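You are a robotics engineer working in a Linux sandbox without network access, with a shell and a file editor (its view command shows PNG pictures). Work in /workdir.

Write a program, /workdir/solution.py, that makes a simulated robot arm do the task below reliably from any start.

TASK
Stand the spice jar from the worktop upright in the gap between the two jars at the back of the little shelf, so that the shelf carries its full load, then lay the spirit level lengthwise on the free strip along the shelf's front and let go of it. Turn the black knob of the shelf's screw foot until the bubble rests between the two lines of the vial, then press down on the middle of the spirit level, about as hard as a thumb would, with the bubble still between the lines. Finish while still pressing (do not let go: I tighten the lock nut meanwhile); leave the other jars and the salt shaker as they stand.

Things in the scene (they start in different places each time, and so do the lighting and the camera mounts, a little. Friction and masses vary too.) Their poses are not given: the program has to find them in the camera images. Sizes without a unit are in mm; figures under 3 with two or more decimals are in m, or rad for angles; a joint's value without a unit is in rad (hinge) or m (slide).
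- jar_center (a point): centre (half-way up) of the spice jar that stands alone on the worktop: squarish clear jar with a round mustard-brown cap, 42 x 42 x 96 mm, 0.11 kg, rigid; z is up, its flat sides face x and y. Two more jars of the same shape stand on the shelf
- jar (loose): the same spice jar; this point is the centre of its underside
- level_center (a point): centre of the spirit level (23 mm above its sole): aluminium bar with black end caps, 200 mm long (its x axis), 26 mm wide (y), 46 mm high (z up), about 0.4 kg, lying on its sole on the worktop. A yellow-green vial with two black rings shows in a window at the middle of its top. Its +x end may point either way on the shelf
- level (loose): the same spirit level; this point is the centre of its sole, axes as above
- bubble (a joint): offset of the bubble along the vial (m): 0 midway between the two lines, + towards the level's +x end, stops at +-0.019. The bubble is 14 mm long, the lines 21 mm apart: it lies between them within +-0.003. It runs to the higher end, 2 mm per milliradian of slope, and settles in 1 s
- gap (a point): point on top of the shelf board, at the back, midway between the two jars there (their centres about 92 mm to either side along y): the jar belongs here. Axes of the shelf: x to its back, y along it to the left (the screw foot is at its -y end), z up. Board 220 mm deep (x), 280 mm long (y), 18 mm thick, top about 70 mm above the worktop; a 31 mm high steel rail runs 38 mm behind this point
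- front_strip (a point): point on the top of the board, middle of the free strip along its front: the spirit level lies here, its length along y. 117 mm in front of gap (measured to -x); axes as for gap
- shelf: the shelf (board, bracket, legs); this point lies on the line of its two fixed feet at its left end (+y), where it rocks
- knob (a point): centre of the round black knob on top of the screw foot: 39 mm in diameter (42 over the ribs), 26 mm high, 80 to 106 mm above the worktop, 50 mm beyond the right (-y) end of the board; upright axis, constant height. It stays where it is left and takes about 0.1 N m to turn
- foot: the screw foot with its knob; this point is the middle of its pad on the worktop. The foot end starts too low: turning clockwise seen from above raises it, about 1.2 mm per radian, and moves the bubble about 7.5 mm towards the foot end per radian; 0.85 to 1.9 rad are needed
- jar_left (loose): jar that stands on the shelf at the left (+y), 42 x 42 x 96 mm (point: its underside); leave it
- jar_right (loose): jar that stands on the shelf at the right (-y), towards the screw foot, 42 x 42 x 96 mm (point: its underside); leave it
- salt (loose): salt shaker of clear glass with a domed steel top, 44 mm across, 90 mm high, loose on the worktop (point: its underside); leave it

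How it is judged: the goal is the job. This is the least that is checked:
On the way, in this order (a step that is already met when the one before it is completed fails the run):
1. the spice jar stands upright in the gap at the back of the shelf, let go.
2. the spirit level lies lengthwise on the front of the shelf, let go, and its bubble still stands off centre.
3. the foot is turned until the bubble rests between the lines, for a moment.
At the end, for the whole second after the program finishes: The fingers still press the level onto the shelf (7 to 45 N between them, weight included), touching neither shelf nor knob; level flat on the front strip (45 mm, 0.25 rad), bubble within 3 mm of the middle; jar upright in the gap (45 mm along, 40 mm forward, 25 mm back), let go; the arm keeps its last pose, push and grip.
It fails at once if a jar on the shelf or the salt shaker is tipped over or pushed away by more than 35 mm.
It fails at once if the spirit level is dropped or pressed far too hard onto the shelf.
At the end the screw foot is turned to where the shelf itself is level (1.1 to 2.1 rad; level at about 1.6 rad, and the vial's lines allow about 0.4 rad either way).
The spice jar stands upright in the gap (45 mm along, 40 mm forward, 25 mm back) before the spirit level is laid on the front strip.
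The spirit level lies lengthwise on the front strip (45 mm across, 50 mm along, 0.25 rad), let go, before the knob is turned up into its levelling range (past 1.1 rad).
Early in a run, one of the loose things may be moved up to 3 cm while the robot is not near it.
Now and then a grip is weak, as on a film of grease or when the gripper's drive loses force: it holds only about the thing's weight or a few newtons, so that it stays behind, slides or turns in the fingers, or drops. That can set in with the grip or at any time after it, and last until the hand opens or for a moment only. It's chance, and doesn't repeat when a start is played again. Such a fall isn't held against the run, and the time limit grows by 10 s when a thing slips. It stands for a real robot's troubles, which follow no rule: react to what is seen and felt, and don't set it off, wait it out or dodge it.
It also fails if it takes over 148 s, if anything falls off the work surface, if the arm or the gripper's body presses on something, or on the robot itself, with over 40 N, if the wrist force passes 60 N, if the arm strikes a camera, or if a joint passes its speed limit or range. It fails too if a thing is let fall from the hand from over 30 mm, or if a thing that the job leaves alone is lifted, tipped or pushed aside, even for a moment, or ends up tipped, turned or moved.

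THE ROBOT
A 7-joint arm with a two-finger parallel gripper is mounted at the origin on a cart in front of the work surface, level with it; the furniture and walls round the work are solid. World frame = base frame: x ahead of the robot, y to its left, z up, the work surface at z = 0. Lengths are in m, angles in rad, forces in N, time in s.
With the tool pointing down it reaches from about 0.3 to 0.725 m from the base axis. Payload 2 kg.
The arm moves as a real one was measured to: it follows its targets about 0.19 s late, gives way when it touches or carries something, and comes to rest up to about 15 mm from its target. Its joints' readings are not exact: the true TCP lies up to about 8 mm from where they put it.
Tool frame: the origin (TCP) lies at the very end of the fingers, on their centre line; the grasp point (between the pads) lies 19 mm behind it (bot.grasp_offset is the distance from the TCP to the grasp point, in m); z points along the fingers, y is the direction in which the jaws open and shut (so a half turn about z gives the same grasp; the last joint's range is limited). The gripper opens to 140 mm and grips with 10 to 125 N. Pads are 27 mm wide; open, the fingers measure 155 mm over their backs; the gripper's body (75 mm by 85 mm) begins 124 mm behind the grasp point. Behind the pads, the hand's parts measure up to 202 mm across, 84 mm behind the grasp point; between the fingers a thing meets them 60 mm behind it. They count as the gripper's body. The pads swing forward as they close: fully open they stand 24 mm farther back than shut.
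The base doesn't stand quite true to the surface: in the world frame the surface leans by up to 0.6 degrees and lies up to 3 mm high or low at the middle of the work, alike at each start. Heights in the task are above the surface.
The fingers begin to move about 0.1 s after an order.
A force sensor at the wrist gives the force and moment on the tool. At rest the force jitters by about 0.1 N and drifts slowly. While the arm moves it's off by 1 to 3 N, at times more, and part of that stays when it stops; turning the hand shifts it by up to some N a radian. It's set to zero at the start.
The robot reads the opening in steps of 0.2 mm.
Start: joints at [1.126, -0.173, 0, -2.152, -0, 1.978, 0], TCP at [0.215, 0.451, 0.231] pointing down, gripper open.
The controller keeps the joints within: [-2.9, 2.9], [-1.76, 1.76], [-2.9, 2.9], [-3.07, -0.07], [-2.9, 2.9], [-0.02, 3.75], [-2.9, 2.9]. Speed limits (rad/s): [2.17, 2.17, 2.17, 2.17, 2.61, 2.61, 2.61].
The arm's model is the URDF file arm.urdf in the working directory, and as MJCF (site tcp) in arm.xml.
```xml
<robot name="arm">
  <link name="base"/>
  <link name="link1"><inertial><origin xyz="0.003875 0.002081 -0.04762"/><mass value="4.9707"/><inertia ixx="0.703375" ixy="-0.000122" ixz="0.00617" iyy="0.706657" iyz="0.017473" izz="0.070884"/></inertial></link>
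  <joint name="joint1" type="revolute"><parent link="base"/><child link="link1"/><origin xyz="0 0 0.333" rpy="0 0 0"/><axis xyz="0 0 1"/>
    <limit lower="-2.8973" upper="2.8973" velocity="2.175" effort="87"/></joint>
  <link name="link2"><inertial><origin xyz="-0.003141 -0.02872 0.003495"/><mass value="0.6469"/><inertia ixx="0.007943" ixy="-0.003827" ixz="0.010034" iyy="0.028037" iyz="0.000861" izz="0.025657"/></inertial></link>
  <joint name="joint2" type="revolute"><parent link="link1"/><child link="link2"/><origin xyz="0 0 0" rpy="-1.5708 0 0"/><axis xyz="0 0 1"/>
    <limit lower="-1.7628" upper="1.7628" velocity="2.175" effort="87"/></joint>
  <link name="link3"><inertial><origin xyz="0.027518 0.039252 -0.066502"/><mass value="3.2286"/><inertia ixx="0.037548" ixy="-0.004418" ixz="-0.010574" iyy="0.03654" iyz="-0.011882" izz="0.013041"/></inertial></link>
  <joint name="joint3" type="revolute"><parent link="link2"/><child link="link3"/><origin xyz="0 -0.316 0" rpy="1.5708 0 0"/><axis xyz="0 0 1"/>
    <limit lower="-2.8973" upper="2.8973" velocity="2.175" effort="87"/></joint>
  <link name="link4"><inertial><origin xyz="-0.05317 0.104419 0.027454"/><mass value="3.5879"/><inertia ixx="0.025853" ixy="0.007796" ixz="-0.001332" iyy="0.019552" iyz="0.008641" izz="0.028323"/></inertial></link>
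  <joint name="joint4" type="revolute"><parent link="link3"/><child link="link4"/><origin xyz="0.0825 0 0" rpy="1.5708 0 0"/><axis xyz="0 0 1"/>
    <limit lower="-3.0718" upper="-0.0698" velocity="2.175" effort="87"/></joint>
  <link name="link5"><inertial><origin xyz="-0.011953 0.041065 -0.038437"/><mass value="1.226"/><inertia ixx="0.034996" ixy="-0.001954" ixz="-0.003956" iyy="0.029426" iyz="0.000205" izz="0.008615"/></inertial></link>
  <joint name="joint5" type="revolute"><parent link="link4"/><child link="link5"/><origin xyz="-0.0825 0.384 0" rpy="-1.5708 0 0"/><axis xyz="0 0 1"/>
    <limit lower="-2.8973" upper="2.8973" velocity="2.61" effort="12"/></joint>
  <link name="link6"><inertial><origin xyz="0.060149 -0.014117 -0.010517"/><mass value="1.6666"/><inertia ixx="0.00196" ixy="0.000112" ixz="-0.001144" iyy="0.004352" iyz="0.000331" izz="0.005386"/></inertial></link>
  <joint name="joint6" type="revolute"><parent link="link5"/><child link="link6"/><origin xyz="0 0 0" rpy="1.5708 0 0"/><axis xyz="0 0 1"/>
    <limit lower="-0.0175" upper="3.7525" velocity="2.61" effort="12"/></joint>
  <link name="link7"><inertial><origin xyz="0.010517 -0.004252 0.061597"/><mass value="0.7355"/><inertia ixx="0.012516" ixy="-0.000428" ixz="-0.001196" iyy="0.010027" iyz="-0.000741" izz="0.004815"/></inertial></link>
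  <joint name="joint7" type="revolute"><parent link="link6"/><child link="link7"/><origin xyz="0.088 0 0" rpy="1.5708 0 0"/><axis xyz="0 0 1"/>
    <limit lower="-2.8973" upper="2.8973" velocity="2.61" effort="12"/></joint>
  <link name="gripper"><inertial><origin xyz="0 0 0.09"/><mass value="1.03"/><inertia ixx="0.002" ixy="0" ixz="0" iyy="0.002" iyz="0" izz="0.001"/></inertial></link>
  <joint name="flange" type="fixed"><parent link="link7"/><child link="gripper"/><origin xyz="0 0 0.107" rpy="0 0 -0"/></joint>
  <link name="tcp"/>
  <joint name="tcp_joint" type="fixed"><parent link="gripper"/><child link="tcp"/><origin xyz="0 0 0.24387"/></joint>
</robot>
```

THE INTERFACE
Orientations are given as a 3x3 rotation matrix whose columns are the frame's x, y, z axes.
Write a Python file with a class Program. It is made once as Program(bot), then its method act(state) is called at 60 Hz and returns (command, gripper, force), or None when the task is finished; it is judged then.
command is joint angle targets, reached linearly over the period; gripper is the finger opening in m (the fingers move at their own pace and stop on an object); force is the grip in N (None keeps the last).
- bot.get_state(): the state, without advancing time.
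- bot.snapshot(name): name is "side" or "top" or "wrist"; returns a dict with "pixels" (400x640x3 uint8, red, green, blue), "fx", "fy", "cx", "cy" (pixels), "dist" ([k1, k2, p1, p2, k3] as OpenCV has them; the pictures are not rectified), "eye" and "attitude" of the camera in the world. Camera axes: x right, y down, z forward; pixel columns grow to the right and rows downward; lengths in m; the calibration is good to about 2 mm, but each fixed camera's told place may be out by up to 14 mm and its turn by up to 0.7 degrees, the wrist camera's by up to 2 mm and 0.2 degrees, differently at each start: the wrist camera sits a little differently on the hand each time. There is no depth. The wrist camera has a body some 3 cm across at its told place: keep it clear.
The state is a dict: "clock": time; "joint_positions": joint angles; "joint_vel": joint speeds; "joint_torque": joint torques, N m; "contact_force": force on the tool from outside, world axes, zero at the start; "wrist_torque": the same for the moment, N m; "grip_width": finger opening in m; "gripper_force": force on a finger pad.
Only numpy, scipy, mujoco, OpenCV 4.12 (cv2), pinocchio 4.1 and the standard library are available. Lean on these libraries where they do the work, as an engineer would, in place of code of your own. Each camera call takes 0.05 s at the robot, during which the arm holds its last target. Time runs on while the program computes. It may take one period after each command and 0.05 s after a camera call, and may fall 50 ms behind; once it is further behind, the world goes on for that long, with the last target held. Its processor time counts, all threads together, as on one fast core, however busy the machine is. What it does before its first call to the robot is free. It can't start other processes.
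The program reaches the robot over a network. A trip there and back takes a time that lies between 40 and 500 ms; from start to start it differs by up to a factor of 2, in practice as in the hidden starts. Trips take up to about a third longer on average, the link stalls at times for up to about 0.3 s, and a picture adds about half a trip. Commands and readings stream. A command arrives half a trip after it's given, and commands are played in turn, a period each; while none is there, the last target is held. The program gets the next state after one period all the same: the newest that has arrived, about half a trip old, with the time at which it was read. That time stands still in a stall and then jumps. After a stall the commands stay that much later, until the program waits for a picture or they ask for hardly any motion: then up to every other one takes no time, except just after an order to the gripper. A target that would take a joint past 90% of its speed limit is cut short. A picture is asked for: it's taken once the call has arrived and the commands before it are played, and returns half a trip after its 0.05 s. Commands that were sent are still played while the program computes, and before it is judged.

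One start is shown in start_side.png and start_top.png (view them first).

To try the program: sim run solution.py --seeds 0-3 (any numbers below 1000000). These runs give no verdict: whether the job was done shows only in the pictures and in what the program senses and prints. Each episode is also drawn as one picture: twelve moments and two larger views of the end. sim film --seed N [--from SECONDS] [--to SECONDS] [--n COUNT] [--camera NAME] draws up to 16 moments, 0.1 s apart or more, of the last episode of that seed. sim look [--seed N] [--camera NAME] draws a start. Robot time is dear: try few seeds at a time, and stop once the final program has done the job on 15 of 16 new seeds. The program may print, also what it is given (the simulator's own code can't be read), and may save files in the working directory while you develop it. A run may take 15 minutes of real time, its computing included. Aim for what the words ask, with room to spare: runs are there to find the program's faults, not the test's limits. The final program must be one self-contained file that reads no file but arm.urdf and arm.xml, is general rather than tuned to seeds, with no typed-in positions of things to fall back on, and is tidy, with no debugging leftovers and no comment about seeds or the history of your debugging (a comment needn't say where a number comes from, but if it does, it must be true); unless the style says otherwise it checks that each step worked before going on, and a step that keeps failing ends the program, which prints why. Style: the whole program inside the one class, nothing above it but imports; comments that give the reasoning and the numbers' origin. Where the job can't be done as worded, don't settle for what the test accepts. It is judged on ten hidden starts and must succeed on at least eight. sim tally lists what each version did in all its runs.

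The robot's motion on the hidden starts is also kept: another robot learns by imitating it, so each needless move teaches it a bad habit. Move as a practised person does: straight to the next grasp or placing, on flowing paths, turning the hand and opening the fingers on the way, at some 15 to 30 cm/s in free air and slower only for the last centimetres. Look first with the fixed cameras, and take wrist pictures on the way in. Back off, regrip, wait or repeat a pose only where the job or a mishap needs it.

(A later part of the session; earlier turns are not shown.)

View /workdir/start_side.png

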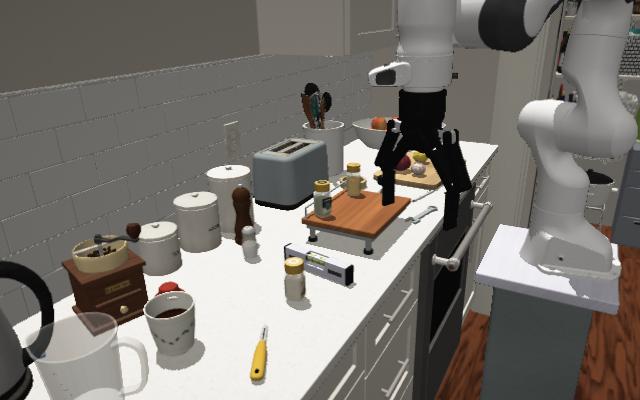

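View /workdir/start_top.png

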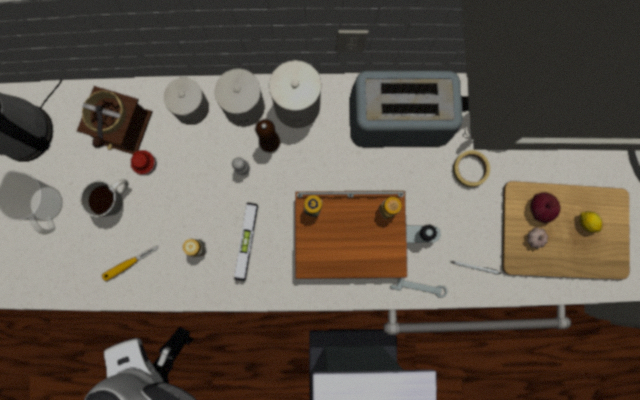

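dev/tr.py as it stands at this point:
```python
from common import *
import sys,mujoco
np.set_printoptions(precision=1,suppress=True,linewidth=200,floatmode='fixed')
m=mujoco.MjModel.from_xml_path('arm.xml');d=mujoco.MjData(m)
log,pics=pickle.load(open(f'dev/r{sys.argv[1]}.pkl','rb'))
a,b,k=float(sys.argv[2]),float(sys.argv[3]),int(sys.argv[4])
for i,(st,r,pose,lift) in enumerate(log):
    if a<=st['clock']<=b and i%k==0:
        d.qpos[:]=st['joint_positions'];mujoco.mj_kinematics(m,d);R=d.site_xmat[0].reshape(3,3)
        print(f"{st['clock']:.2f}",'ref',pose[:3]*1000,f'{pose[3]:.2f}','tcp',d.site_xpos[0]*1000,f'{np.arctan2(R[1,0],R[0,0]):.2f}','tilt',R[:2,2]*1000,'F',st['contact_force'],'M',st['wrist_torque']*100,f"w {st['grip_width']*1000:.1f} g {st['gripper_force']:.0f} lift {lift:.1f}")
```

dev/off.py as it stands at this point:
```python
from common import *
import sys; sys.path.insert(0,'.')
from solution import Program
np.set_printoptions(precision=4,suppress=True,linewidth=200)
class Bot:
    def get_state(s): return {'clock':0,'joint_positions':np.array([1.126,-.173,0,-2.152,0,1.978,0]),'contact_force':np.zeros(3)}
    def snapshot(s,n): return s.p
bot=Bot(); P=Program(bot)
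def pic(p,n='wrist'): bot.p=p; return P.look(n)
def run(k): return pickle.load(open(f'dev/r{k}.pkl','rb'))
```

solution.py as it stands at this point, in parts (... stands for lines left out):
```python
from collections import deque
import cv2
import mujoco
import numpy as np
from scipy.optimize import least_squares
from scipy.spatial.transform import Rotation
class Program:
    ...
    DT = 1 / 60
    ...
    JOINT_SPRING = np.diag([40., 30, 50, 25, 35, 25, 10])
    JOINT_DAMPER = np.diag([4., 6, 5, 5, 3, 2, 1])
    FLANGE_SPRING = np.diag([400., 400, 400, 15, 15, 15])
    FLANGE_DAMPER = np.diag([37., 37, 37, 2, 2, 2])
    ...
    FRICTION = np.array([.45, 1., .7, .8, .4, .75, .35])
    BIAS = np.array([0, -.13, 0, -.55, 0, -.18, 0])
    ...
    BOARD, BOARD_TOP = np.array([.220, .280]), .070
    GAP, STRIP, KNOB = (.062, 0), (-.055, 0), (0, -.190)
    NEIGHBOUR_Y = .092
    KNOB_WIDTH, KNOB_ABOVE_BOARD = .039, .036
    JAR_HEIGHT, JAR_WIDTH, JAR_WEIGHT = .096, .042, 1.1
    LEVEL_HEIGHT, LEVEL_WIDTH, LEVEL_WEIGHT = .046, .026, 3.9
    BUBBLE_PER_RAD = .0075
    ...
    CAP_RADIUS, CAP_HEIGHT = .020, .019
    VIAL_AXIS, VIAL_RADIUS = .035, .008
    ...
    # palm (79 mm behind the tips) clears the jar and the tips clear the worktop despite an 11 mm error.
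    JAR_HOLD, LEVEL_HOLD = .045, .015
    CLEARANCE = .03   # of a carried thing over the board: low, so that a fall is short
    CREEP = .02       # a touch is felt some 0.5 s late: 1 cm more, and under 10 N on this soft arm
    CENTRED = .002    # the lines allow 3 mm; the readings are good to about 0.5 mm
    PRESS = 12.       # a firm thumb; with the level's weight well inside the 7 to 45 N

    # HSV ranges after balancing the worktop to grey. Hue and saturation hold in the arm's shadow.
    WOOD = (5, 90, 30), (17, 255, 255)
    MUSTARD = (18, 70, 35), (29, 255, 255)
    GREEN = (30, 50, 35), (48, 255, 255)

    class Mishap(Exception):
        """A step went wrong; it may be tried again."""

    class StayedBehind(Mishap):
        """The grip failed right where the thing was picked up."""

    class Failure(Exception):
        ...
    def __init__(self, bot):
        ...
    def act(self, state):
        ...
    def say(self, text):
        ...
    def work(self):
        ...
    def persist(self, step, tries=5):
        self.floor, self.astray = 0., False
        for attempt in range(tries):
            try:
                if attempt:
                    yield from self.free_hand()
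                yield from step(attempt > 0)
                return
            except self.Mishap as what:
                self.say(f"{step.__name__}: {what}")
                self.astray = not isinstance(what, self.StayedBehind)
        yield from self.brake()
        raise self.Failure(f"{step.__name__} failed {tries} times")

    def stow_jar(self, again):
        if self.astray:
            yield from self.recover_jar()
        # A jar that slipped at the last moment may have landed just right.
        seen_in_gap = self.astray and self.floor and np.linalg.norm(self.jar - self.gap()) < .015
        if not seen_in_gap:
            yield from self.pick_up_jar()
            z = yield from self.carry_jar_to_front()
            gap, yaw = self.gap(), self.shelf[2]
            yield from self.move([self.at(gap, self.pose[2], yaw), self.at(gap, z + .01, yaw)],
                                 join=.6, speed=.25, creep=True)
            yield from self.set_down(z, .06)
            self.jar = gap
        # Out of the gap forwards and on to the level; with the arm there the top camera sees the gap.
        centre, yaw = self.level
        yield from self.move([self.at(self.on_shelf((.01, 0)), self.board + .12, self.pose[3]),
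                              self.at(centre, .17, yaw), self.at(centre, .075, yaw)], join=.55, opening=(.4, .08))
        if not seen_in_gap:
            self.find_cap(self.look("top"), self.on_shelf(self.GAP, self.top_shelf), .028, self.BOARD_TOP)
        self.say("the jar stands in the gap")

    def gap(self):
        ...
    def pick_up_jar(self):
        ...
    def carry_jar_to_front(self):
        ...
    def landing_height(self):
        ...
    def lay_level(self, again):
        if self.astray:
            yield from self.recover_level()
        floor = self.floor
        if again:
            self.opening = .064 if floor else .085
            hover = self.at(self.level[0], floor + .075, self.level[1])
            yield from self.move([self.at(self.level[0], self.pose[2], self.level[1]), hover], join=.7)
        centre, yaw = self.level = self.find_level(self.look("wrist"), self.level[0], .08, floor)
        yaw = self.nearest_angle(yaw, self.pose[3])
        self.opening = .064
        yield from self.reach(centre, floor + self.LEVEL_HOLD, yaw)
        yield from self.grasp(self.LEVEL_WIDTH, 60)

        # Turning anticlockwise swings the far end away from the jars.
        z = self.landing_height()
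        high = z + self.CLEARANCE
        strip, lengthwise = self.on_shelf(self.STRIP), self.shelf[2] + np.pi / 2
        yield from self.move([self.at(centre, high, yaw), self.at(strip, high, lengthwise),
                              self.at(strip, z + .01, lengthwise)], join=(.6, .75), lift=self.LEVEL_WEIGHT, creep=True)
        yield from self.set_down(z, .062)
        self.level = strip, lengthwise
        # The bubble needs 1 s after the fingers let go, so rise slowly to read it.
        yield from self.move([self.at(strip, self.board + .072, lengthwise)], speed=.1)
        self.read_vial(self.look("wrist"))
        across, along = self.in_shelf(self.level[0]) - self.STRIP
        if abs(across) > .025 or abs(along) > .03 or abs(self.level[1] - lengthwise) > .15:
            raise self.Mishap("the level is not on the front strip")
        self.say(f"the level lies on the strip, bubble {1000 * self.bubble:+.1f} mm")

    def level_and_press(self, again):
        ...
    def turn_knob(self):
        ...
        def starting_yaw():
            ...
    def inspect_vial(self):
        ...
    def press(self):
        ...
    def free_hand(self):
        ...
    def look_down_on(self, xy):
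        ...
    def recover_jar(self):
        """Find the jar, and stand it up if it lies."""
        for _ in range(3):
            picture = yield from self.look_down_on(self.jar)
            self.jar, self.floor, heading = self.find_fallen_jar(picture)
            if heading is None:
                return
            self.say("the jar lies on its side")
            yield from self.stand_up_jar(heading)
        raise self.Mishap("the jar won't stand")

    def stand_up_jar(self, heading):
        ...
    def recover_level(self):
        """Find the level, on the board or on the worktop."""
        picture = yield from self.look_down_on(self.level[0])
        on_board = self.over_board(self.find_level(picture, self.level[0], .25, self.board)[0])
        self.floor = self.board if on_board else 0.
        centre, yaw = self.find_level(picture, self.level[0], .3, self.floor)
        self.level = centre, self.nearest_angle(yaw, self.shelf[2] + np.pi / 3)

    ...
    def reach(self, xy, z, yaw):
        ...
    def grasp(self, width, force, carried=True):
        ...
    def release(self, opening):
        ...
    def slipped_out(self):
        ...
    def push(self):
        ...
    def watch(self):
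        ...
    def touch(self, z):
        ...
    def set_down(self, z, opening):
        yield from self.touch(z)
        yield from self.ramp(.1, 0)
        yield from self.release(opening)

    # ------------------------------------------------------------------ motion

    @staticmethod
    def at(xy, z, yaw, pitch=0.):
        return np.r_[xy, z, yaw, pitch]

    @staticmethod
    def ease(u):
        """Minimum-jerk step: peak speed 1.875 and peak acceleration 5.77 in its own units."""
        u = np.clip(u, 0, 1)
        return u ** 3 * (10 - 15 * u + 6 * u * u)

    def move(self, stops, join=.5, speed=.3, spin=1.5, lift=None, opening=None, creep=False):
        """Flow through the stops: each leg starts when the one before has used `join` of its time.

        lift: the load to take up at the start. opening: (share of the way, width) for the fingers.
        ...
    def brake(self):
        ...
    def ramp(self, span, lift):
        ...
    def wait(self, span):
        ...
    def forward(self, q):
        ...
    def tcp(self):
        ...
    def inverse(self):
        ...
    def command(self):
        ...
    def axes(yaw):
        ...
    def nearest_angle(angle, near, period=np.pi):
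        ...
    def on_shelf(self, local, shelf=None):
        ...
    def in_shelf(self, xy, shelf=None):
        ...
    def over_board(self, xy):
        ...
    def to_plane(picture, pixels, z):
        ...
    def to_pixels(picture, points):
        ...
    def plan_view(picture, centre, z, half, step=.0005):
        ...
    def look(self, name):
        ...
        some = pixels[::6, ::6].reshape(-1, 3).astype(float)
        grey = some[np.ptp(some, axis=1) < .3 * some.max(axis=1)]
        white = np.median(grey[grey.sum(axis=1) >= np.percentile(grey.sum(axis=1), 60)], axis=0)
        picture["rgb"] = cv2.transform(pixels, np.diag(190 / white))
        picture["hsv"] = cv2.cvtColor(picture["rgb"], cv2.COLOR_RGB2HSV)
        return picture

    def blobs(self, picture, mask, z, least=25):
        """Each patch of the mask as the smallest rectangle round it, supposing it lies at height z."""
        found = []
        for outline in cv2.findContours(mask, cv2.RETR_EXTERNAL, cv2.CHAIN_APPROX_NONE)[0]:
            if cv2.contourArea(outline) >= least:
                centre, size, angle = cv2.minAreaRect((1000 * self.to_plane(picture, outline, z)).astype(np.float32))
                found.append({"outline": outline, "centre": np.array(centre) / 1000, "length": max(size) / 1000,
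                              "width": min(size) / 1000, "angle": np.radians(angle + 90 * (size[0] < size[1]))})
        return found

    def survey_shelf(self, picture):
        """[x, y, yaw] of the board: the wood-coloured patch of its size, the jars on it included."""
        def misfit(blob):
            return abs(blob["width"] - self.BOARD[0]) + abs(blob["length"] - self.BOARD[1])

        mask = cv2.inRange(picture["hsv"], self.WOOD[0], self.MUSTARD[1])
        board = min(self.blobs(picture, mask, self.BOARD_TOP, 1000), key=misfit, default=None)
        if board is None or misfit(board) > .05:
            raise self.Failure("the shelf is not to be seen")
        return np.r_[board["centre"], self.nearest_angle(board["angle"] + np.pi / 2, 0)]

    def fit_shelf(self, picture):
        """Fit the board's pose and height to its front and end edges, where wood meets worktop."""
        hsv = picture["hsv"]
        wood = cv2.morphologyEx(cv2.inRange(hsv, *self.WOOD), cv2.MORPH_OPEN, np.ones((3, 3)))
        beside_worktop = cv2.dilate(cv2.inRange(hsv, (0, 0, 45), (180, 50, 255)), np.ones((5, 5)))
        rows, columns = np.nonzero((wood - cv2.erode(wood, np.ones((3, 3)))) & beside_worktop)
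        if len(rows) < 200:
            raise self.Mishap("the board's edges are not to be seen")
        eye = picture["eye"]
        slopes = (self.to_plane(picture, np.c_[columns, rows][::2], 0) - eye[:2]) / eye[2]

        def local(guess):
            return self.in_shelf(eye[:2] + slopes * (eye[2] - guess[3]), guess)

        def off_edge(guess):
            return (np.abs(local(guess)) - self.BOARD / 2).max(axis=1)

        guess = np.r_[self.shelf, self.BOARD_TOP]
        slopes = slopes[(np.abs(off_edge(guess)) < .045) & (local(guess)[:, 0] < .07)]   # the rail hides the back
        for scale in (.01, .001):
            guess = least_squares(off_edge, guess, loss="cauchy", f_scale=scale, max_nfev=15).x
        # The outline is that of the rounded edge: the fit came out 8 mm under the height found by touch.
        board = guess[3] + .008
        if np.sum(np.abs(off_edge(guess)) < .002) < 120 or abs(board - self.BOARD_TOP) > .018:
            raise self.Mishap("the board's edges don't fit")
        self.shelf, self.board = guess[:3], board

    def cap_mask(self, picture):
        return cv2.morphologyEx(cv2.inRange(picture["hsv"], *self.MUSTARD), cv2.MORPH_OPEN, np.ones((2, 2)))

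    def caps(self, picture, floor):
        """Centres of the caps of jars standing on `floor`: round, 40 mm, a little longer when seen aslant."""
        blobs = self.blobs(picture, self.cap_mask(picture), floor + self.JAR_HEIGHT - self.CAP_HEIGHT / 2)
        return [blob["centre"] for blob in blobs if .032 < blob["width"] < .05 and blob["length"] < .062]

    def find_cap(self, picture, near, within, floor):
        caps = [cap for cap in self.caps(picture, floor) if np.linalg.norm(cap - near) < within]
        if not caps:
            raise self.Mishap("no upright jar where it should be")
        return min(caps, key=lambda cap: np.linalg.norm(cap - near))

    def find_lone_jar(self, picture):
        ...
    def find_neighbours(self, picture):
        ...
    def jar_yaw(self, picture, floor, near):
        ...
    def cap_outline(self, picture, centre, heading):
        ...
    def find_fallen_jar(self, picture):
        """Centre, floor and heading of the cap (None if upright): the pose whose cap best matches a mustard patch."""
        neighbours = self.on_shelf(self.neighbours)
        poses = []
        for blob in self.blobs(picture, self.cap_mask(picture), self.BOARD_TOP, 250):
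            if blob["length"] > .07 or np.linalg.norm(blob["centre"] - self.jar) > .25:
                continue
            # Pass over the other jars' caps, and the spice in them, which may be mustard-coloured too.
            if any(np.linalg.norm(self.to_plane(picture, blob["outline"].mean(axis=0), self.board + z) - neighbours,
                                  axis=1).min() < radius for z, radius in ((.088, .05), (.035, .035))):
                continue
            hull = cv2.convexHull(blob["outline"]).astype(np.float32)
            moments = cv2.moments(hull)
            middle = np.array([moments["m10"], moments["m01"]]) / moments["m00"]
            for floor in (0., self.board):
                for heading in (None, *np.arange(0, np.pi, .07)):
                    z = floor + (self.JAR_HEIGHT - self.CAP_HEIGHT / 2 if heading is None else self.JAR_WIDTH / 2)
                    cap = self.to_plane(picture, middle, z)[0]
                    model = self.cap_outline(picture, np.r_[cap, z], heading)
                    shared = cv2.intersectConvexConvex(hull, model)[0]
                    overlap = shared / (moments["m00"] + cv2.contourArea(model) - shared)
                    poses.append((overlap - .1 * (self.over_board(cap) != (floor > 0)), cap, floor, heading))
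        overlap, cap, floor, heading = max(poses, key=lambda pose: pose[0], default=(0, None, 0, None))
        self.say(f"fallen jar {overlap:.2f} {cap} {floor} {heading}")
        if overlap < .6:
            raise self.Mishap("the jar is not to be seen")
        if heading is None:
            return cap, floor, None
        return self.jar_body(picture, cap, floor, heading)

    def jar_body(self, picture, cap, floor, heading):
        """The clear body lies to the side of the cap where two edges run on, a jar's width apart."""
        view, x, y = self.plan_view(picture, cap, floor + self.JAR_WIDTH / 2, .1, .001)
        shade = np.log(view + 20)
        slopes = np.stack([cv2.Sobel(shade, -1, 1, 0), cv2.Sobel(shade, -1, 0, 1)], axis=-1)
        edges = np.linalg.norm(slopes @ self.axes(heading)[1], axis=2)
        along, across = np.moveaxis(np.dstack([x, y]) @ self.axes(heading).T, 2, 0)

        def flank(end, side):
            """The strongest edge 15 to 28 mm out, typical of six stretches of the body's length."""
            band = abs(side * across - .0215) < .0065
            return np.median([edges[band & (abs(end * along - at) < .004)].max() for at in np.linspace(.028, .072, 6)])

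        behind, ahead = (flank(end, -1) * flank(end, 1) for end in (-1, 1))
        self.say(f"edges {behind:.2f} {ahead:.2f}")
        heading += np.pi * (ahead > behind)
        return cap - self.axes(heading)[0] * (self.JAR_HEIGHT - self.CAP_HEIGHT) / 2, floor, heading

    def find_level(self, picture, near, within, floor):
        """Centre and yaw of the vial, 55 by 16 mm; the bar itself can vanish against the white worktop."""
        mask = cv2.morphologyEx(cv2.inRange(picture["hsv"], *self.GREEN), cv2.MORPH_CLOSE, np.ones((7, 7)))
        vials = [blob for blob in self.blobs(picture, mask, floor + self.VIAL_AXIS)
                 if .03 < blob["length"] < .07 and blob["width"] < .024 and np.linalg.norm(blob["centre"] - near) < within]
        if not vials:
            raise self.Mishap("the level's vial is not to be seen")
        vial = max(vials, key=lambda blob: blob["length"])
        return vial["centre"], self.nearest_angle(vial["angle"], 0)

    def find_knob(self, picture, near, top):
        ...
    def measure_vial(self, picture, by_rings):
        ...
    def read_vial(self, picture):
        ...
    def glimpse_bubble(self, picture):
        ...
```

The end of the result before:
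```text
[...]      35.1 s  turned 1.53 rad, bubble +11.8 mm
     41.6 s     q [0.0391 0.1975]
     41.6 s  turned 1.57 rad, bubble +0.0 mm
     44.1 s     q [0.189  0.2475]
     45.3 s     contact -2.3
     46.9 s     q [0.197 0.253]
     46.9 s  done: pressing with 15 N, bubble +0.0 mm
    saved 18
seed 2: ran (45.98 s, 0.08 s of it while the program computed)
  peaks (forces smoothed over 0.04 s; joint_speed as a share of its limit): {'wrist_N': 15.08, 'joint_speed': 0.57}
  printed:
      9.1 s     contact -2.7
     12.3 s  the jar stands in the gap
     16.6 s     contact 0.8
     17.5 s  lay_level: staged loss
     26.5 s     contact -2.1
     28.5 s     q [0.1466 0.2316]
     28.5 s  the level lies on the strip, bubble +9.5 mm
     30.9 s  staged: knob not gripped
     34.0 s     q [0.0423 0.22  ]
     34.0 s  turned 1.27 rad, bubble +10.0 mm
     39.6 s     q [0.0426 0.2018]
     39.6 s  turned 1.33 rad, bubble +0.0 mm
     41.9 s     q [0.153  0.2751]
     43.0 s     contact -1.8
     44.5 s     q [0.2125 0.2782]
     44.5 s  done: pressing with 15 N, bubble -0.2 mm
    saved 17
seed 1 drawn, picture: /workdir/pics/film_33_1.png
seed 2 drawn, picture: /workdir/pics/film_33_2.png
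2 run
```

```bash
cd /workdir; python3 dev/tr.py 15 19.2 20.6 9;echo; python3 dev/tr.py 15 30.6 32.4 9
cat > dev/edit6.py <<'E'
s=open('solution.py').read()
def rep(a,b,n=1):
    global s
    assert s.count(a)>=1,a
    s=s.replace(a,b)
rep("self.astray = not isinstance","self.astray |= not isinstance")
rep("tries=5","tries=7")
rep('''        if self.astray:
            yield from self.recover_jar()
        # A jar that slipped at the last moment may have landed just right.
        seen_in_gap = self.astray and self.floor and np.linalg.norm(self.jar - self.gap()) < .015
''','''        seen_in_gap = False
        if self.astray:
            yield from self.recover_jar()
            # A jar that slipped at the last moment may have landed just right.
            seen_in_gap = self.floor > 0 and np.linalg.norm(self.jar - self.gap()) < .015
''')
rep('''            if heading is None:
                return
''','''            if heading is None:
                self.astray = False
                return
''')
rep('''        self.level = centre, self.nearest_angle(yaw, self.shelf[2] + np.pi / 3)
''','''        self.level, self.astray = (centre, self.nearest_angle(yaw, self.shelf[2] + np.pi / 3)), False
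''')
rep('''        self.say(f"fallen jar {overlap:.2f} {cap} {floor} {heading}")\n''','')
rep('''        self.say(f"edges {behind:.2f} {ahead:.2f}")\n''','')
open('solution.py','w').write(s)
E
python3 dev/edit6.py
cat > dev/a12.py <<'E'
from off import *
# colour margins over every picture recorded so far
import collections
R=collections.defaultdict(list)
def stat(p,mask,tag):
    h=p['hsv'][mask>0]
    if len(h)>20: R[tag].append(np.r_[np.percentile(h[:,0],[5,50,95]),np.percentile(h[:,1],[10,50]),np.percentile(h[:,2],5)])
def disc(p,xy,z,r0,r1):
    v,x,y=P.plan_view(p,xy,z,r1); r=np.hypot(x,y); return {'hsv':cv2.cvtColor(v.astype(np.uint8),cv2.COLOR_RGB2HSV)},(r>=r0)&(r<=r1)
tops=[d['top'] for d in starts()]
for k in range(1,19):
    log,pics=run(k); tops.append(pics[0][1])
    P.shelf=pics[0][3] if pics[0][3] is not None else pics[1][3]
    p=pic(pics[1][1]); xy=log[pics[1][2]-1][2][:2]; c=P.find_cap(p,xy,.08,0); stat(*disc(p,c,.096,.014,.017),'wrist cap')
    c,y=P.find_level(p,xy,.3,0); stat(*disc(p,c+.019*P.axes(y)[0],.04,0,.004),'wrist vial')
for t in tops:
    p=pic(t,'top'); P.shelf=P.top_shelf=P.survey_shelf(p); j=P.find_lone_jar(p); c,y=P.find_level(p,P.shelf[:2],.6,0)
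    n=P.find_neighbours(p); print(P.in_shelf(j),P.in_shelf(c),n.ravel(),len(P.caps(p,0)))
    stat(*disc(p,j,.096,.013,.016),'top cap'); stat(*disc(p,c+.019*P.axes(y)[0],.04,0,.004),'top vial'); stat(*disc(p,P.on_shelf((-.04,0)),.07,0,.05),'top wood')
for k,v in R.items(): print(k,'H5,50,95 S10,50 V5: min',np.min(v,0),'max',np.max(v,0))
E
python3 dev/a12.py
```

```text
19.23 ref [471.0  55.3  89.9] 1.46 tcp [467.6  56.1  89.6] 1.46 tilt [ 67.3 694.3] F [ 0.3 -0.1 -0.9] M [-149.1   17.4    0.8] w 62.0 g 0 lift -0.0
19.38 ref [471.0  55.3  89.9] 1.46 tcp [468.1  55.9  90.0] 1.46 tilt [ 70.2 701.0] F [ 0.4  0.5 -0.5] M [-146.9   17.7    0.4] w 62.0 g 0 lift -0.0
19.52 ref [471.0  55.3  89.9] 1.46 tcp [468.4  55.7  90.1] 1.46 tilt [ 70.9 701.2] F [-0.9 -1.5  2.1] M [-128.0   81.3   44.7] w 46.0 g 2 lift -0.0
19.68 ref [471.0  55.3  92.7] 1.46 tcp [468.6  55.4  90.4] 1.46 tilt [ 71.5 702.9] F [0.3 0.4 0.2] M [-134.2   19.1    4.8] w 39.2 g 40 lift 0.5
19.83 ref [471.0  55.3 110.9] 1.46 tcp [468.6  55.5  90.4] 1.46 tilt [ 71.3 703.0] F [ 0.2  0.6 -1.1] M [-154.3   14.9   -1.2] w 40.5 g 12 lift 1.1
19.98 ref [471.0  55.3 125.9] 1.46 tcp [468.6  55.5  90.4] 1.46 tilt [ 71.3 703.1] F [0.2 0.6 0.0] M [-140.1   21.9    5.5] w 40.5 g 10 lift 1.1
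20.12 ref [471.0  55.3 127.7] 1.46 tcp [468.7  55.5  90.5] 1.46 tilt [ 71.3 703.2] F [ 0.2  0.7 -1.8] M [-171.9   26.8    6.4] w 40.5 g 10 lift 1.1
20.27 ref [471.0  55.3 127.7] 1.46 tcp [470.6  56.9 101.5] 1.46 tilt [ 76.8 706.6] F [ 0.5  0.7 -3.7] M [-196.6   25.0   -0.3] w 38.6 g 46 lift 1.1
20.43 ref [471.0  55.3 127.7] 1.46 tcp [472.9  58.0 124.4] 1.46 tilt [ 82.6 709.2] F [ 0.7  0.8 -0.2] M [-163.0   20.2   -2.1] w 38.6 g 46 lift 1.1
20.57 ref [471.0  55.3 127.7] 1.46 tcp [473.2  57.8 130.5] 1.46 tilt [ 84.1 708.5] F [ 0.8  0.2 -2.4] M [-189.3   21.3   -5.4] w 38.6 g 46 lift 1.1

30.73 ref [476.6  39.8  89.9] 1.40 tcp [476.4  41.5  91.1] 1.40 tilt [-1.9  2.5] F [-0.1 -0.0 -0.8] M [-1.9  0.3  0.1] w 74.9 g 0 lift 0.0
30.88 ref [476.6  39.8  89.9] 1.40 tcp [476.6  41.5  89.7] 1.40 tilt [-1.2  2.5] F [-0.0 -0.1  0.0] M [-2.9  2.3  0.4] w 74.9 g 0 lift 0.0
31.03 ref [476.6  39.8  89.9] 1.40 tcp [476.4  41.5  89.6] 1.40 tilt [-1.3  2.5] F [0.8 0.2 0.6] M [ -0.8 -12.7   3.1] w 46.4 g 0 lift 0.0
31.18 ref [476.6  39.8  94.5] 1.40 tcp [477.0  41.4  89.7] 1.40 tilt [0.6 2.7] F [-1.2  0.3  2.1] M [ 2.9 28.1  1.0] w 38.8 g 40 lift 0.6
31.33 ref [476.6  39.8 111.4] 1.40 tcp [477.0  41.4  89.7] 1.40 tilt [0.5 2.7] F [ 0.3 -0.1 -0.7] M [-7.9 -8.5  0.6] w 40.1 g 19 lift 1.1
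31.49 ref [476.6  39.8 123.3] 1.40 tcp [476.9  41.4  89.4] 1.40 tilt [0.0 2.6] F [ 0.4  0.0 -0.0] M [ 3.3 -9.8 -0.1] w 40.9 g 4 lift 1.1
31.63 ref [476.6  39.8 125.3] 1.40 tcp [477.0  41.4  89.8] 1.40 tilt [0.6 2.7] F [ 0.5 -0.0 -1.3] M [ -2.6 -12.1  -0.3] w 40.9 g 4 lift 1.1
31.78 ref [476.6  39.8 125.3] 1.40 tcp [477.0  41.4 103.8] 1.40 tilt [-0.8  2.6] F [-0.4 -0.2 -0.3] M [2.8 8.5 0.6] w 37.1 g 1 lift 1.1
31.93 ref [476.6  39.8 125.3] 1.40 tcp [478.4  41.6 123.6] 1.40 tilt [2.4 2.9] F [0.2 0.2 1.7] M [-0.3 -1.1 -0.4] w 0.2 g 0 lift 0.5
32.08 ref [476.6  39.8 125.3] 1.40 tcp [478.3  41.6 129.0] 1.40 tilt [3.6 3.0] F [0.3 0.2 0.4] M [ 0.1 -2.9 -0.2] w 0.0 g 0 lift 0.0
32.23 ref [476.6  39.8 126.0] 1.39 tcp [478.1  41.6 128.9] 1.40 tilt [3.0 3.0] F [ 0.1 -0.1  0.1] M [-1.5  1.8 -0.1] w 0.0 g 0 lift 0.0
32.38 ref [476.6  39.8 128.9] 1.34 tcp [478.1  41.6 128.9] 1.40 tilt [3.0 3.0] F [-0.0 -0.1 -0.1] M [-1.5  2.3  0.4] w 12.0 g 0 lift 0.0
[0.0164 0.3449] [-0.0387  0.2414] [ 0.0622  0.0892  0.057  -0.091 ] 3
[-0.1258  0.3847] [-0.1216  0.2705] [ 0.0646  0.0882  0.0655 -0.0892] 3
[-0.067   0.3903] [-0.0827  0.2851] [ 0.0651  0.0866  0.0602 -0.0912] 3
[-0.0138  0.4057] [-0.0132  0.2829] [ 0.062   0.09    0.0588 -0.0926] 3
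[-0.0513  0.3625] [-0.0969  0.2467] [ 0.0591  0.0867  0.0636 -0.0926] 3
[-0.0864  0.3796] [-0.0837  0.2596] [ 0.0611  0.0901  0.0622 -0.0896] 3
[-0.0345  0.3994] [-0.0881  0.2652] [ 0.0639  0.0914  0.0564 -0.0963] 3
[-0.0287  0.3557] [-0.0531  0.236 ] [ 0.0575  0.0884  0.0588 -0.0967] 3
[-0.0747  0.3483] [-0.0977  0.2355] [ 0.065   0.084   0.0595 -0.093 ] 3
[-0.0139  0.4081] [-0.0407  0.2967] [ 0.0651  0.0915  0.0589 -0.0931] 3
[-0.0859  0.3982] [-0.0862  0.2722] [ 0.0574  0.0886  0.0627 -0.0901] 3
[-0.0871  0.3612] [-0.0935  0.258 ] [ 0.0657  0.0852  0.0616 -0.0926] 3
[0.0164 0.3449] [-0.0387  0.2414] [ 0.0622  0.0892  0.057  -0.091 ] 3
[-0.067   0.3903] [-0.0827  0.2851] [ 0.0651  0.0866  0.0602 -0.0912] 3
[-0.0138  0.4057] [-0.0132  0.2829] [ 0.062   0.09    0.0588 -0.0926] 3
[-0.0864  0.3796] [-0.0837  0.2596] [ 0.0611  0.0901  0.0622 -0.0896] 3
[-0.0513  0.3625] [-0.0969  0.2467] [ 0.0591  0.0867  0.0636 -0.0926] 3
[-0.0287  0.3557] [-0.0531  0.236 ] [ 0.0575  0.0884  0.0588 -0.0967] 3
[-0.0747  0.3483] [-0.0977  0.2355] [ 0.065   0.084   0.0595 -0.093 ] 3
[-0.0345  0.3994] [-0.0881  0.2652] [ 0.0639  0.0914  0.0564 -0.0963] 3
[-0.0859  0.3982] [-0.0862  0.2722] [ 0.0574  0.0886  0.0627 -0.0901] 3
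[-0.0139  0.4081] [-0.0407  0.2967] [ 0.0651  0.0915  0.0589 -0.0931] 3
[-0.0113  0.3885] [-0.0315  0.2805] [ 0.0585  0.0935  0.0592 -0.0893] 5
[-0.0725  0.3409] [-0.0462  0.2464] [ 0.0591  0.0887  0.0633 -0.0994] 3
[-0.0871  0.3612] [-0.0935  0.258 ] [ 0.0657  0.0852  0.0616 -0.0926] 3
[-0.084   0.3607] [-0.0752  0.2531] [ 0.0651  0.0891  0.0658 -0.0965] 3
[-0.0527  0.3939] [-0.0829  0.2685] [ 0.0565  0.0914  0.0648 -0.0965] 3
[-0.0645  0.3434] [-0.0723  0.2399] [ 0.06    0.089   0.0673 -0.0932] 3
[-0.067   0.3903] [-0.0827  0.2851] [ 0.0651  0.0866  0.0602 -0.0912] 3
[0.0164 0.3449] [-0.0387  0.2414] [ 0.0622  0.0892  0.057  -0.091 ] 3
wrist cap H5,50,95 S10,50 V5: min [19. 19. 20. 66. 77. 71.] max [ 23.  24.  25. 111. 123. 183.]
wrist vial H5,50,95 S10,50 V5: min [31. 33. 34. 79. 89. 82.] max [ 37.  38.  38. 121. 123. 172.]
top cap H5,50,95 S10,50 V5: min [20. 21. 22. 33. 93. 97.] max [ 27.  29.  30.  76. 128. 153.]
top vial H5,50,95 S10,50 V5: min [ 31.  32.  32. 111. 117. 127.] max [ 37.   38.   38.  145.6 154.  165. ]
top wood H5,50,95 S10,50 V5: min [ 12.   12.   13.  169.  172.  102.8] max [ 13.  14.  14. 200. 203. 174.]
```

```bash
cd /workdir; cat > dev/edit7.py <<'E'
s=open('solution.py').read()
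def rep(a,b,n=1):
    global s
    assert s.count(a)>=1,a
    s=s.replace(a,b)
def between(a,b,new):
    global s
    i=s.index(a); j=s.index(b,i); s=s[:i]+new+s[j:]
between("    # HSV ranges","    class Mishap",'''    # OpenCV hues after balancing the worktop to grey; they hold in the arm's shadow. Measured medians:
    # wood 12 to 14, cap 19 to 29, vial 32 to 38. Bright light shifts cap and vial towards each other's
    # range, so shape tells those two apart.
    WOOD, MUSTARD, GREEN = (5, 17), (17, 35), (27, 50)

''')
between("    def cap_mask","    def find_cap",'''    def cap_blobs(self, picture, z, least=25):
        """Mustard patches at three saturations: glare pales the cap, and warm light colours the jar under it."""
        masks = (self.mask(picture, self.MUSTARD, saturation) for saturation in (65, 45, 90))
        return [blob for mask in masks
                for blob in self.blobs(picture, cv2.morphologyEx(mask, cv2.MORPH_OPEN, np.ones((3, 3))), z, least)]

    def caps(self, picture, floor):
        """Centres of the caps of jars standing on `floor`: round, 40 mm, a little longer when seen aslant."""
        caps = []
        for blob in self.cap_blobs(picture, floor + self.JAR_HEIGHT - self.CAP_HEIGHT / 2):
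            if (.033 < blob["width"] < .05 and blob["length"] < .062
                    and all(np.linalg.norm(blob["centre"] - cap) > .02 for cap in caps)):
                caps.append(blob["centre"])
        return caps

''')
rep("self.blobs(picture, self.cap_mask(picture), self.BOARD_TOP, 250)","self.cap_blobs(picture, self.BOARD_TOP, 250)")
rep('''    def blobs(self''','''    @staticmethod
    def mask(picture, hues, saturation):
        return cv2.inRange(picture["hsv"], (hues[0], saturation, 35), (hues[1], 255, 255))

    def blobs(self''')
rep('cv2.inRange(picture["hsv"], self.WOOD[0], self.MUSTARD[1])','self.mask(picture, (self.WOOD[0], self.MUSTARD[1]), 90)')
rep('''        hsv = picture["hsv"]
        wood = cv2.morphologyEx(cv2.inRange(hsv, *self.WOOD), cv2.MORPH_OPEN, np.ones((3, 3)))
        beside_worktop = cv2.dilate(cv2.inRange(hsv, (0, 0, 45), (180, 50, 255)), np.ones((5, 5)))''',
'''        wood = cv2.morphologyEx(self.mask(picture, self.WOOD, 75), cv2.MORPH_OPEN, np.ones((3, 3)))
        beside_worktop = cv2.dilate(cv2.inRange(picture["hsv"], (0, 0, 45), (180, 50, 255)), np.ones((5, 5)))''')
between("        mask = cv2.morphologyEx(cv2.inRange(picture[\"hsv\"], *self.GREEN)","        return vial[\"centre\"]",'''        green = cv2.morphologyEx(self.mask(picture, self.GREEN, 48), cv2.MORPH_OPEN, np.ones((2, 2)))
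        joined = cv2.morphologyEx(green, cv2.MORPH_CLOSE, np.ones((7, 7)))   # across the rings and the bubble
        vials = [blob for blob in self.blobs(picture, joined, floor + self.VIAL_AXIS)
                 if .03 < blob["length"] < .07 and .008 < blob["width"] < .024
                 and np.linalg.norm(blob["centre"] - near) < within]
        if not vials:
            raise self.Mishap("the level's vial is not to be seen")

        def hue(blob):
            inside = cv2.drawContours(np.zeros_like(green), [blob["outline"]], 0, 255, cv2.FILLED)
            return np.median(picture["hsv"][..., 0][(inside & green) > 0])

        vial = max(vials, key=hue)   # a streak on something yellow is less green
''')
open('solution.py','w').write(s)
E
python3 dev/edit7.py
cat > dev/a13.py <<'E'
from off import *
import collections,sys
rng=np.random.default_rng(0)
def aug(p,mode):
    if mode=='clean': return p
    im=(p['pixels']/255.)
    if mode=='haze': im=im*.85+.2
    if mode=='bright': im=im*1.3
    if mode=='dark': im=im*.55+rng.normal(0,.012,im.shape)
    if mode=='warm': im=im*[1.1,1,.82]
    if mode=='cool': im=im*[.88,1,1.12]
    if mode=='blur': im=cv2.GaussianBlur(im,(0,0),.9)
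    return dict(p,pixels=np.clip(im*255,0,255).astype(np.uint8))
P.say=lambda t:None
E=collections.defaultdict(list)
def test(tag,p,f):
    ref=np.hstack(f(pic(p)))
    for m in('haze','bright','dark','warm','cool','blur'):
        try: E[tag,m].append(np.abs(np.hstack(f(pic(aug(p,m))))-ref))
        except (P.Mishap,P.Failure) as e: E[tag,m].append(ref*np.nan)
    return ref
for k in map(int,sys.argv[1:]):
    log,pics=run(k); pose=lambda i: log[pics[i][2]-1][2]
    def top(p):
        P.shelf=P.top_shelf=P.survey_shelf(p); return P.shelf,P.find_lone_jar(p),*P.find_level(p,P.shelf[:2],.6,0)
    ts=test('top',pics[0][1],top)[:3]; P.top_shelf=ts
    def jar(p): P.jar=P.find_cap(p,pose(1)[:2],.08,0); return P.jar,P.jar_yaw(p,0,0)
    test('jar',pics[1][1],jar)
    def sh(p): P.shelf=ts; P.fit_shelf(p); return P.shelf,P.board
    r=test('shelf',pics[3][1],sh); P.shelf,P.board=r[:3],r[3]
    test('gap',pics[4][1],lambda p:[P.find_cap(p,P.on_shelf(P.GAP,ts),.028,.07)])
    test('level',pics[5][1],lambda p:P.find_level(p,pose(5)[:2],.08,0))
    P.level=P.on_shelf(P.STRIP),0; out=[]
    for i in range(6,len(pics)):
        l=P.in_shelf(pose(i)[:2])
        if pics[i][0]=='top': out+=[('t',test('vtop',pics[i][1],lambda p:P.measure_vial(p,False))[3]*1000)]
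        elif abs(l[1]+.19)<.02: test('knob',pics[i][1],lambda p:[P.find_knob(p,P.on_shelf(P.KNOB),P.board+.036)])
        elif abs(l[1])<.02: out+=[('w',test('vial',pics[i][1],lambda p:P.measure_vial(p,True))[3]*1000)]
    print(k,round(P.board,4),[(a,round(float(b),2)) for a,b in out])
np.set_printoptions(precision=1)
for k,v in E.items(): v=np.array(v); print(k,'miss',np.isnan(v[:,0]).sum(),'/',len(v),'max err',np.nanmax(v,0)*1000)
E
python3 dev/a13.py 5 6 7 8 9 10 17 18
```

```text
5 0.0712 [('w', 13.5), ('t', 0.0), ('w', 0.5), ('w', 0.5), ('w', 0.5)]
6 0.073 [('w', 7.25), ('t', 0.25), ('w', 0.0), ('w', 0.0), ('w', 0.25)]
7 0.0722 [('w', 11.5), ('t', 0.5), ('w', 0.25), ('w', 0.25), ('w', 0.5), ('w', 0.25)]
8 0.0741 [('w', 6.25), ('w', 6.25), ('w', 6.5), ('t', 0.25), ('w', 0.25), ('w', 0.25)]
9 0.0711 [('w', 10.0), ('t', 1.5), ('t', -0.75), ('w', -1.0), ('w', -1.0), ('w', -1.0), ('w', -1.0)]
10 0.0724 [('w', 8.5), ('t', 1.0), ('w', 0.25), ('w', 0.25), ('w', 0.5)]
17 0.072 [('w', 9.5), ('t', 9.75), ('t', 0.0), ('w', -0.5), ('w', -0.25)]
18 0.0724 [('w', 11.75), ('t', 12.0), ('t', 0.0), ('w', 0.0), ('w', 0.25)]
('top', 'haze') miss 1 / 8 max err [ 2.1  0.6  9.6  0.8  4.   1.1  0.8 75.7]
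('top', 'bright') miss 0 / 8 max err [ 0.2  0.1  1.4  1.2  1.2  0.1  0.3 31.1]
('top', 'dark') miss 0 / 8 max err [ 0.4  0.3  3.1  1.3  2.5  0.1  1.3 61.5]
('top', 'warm') miss 0 / 8 max err [  1.4   0.6   1.3 192.6 107.2   1.3   0.2   5.5]
('top', 'cool') miss 0 / 8 max err [ 0.2  0.1  2.1  1.2  1.2  0.   0.2 31.1]
('top', 'blur') miss 0 / 8 max err [ 1.5  0.3  4.4  1.1  1.9  0.1  0.4 62.3]
('jar', 'haze') miss 0 / 8 max err [ 0.8  0.5 28.4]
('jar', 'bright') miss 0 / 8 max err [ 0.3  0.1 26.4]
('jar', 'dark') miss 0 / 8 max err [  0.5   0.5 403.5]
('jar', 'warm') miss 0 / 8 max err [ 0.2  0.4 24.9]
('jar', 'cool') miss 0 / 8 max err [ 0.4  0.4 38.1]
('jar', 'blur') miss 0 / 8 max err [ 0.4  0.9 74.1]
('shelf', 'haze') miss 0 / 8 max err [1.1 0.5 1.8 2. ]
('shelf', 'bright') miss 0 / 8 max err [0.1 0.1 0.7 0.6]
('shelf', 'dark') miss 0 / 8 max err [0.1 0.1 1.2 0.3]
('shelf', 'warm') miss 0 / 8 max err [0.1 0.1 0.5 0.4]
('shelf', 'cool') miss 0 / 8 max err [0.1 0.1 0.7 0.2]
('shelf', 'blur') miss 0 / 8 max err [0.1 0.1 0.9 0.4]
('gap', 'haze') miss 0 / 8 max err [2.4 2.3]
('gap', 'bright') miss 0 / 8 max err [1.2 1.2]
('gap', 'dark') miss 0 / 8 max err [2.2 2.3]
('gap', 'warm') miss 0 / 8 max err [2.  1.2]
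('gap', 'cool') miss 0 / 8 max err [0.7 1.4]
('gap', 'blur') miss 0 / 8 max err [1.7 0.8]
('level', 'haze') miss 0 / 8 max err [ 0.4  0.8 13.6]
('level', 'bright') miss 0 / 8 max err [ 0.1  0.4 24.4]
('level', 'dark') miss 0 / 8 max err [ 0.4  0.4 21.4]
('level', 'warm') miss 0 / 8 max err [0.1 0.4 0.6]
('level', 'cool') miss 0 / 8 max err [0.  0.  0.6]
('level', 'blur') miss 0 / 8 max err [0.4 0.1 2.2]
('vial', 'haze') miss 0 / 33 max err [ 0.4  0.2 18.3  0.3]
('vial', 'bright') miss 0 / 33 max err [ 0.4  0.2 22.6  0.5]
('vial', 'dark') miss 0 / 33 max err [ 0.4  0.3 21.5  0.5]
('vial', 'warm') miss 0 / 33 max err [0.4 0.2 8.7 0.3]
('vial', 'cool') miss 0 / 33 max err [ 0.4  0.2 18.1  0.3]
('vial', 'blur') miss 0 / 33 max err [ 0.4  0.2 18.1  0.3]
('knob', 'haze') miss 0 / 9 max err [0.  0.5]
('knob', 'bright') miss 0 / 9 max err [0. 0.]
('knob', 'dark') miss 0 / 9 max err [0. 0.]
('knob', 'warm') miss 0 / 9 max err [0. 0.]
('knob', 'cool') miss 0 / 9 max err [0. 0.]
('knob', 'blur') miss 0 / 9 max err [0.5 0. ]
('vtop', 'haze') miss 2 / 11 max err [ 0.9  0.4 42.   1. ]
('vtop', 'bright') miss 0 / 11 max err [ 0.2  0.2 20.   0.3]
('vtop', 'dark') miss 0 / 11 max err [ 0.9  0.4 21.9  3.5]
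('vtop', 'warm') miss 1 / 11 max err [ 0.6  0.4 83.2  0.5]
('vtop', 'cool') miss 0 / 11 max err [ 0.1  0.3 17.2  0.3]
('vtop', 'blur') miss 0 / 11 max err [ 0.5  0.3 31.2  0.5]
```

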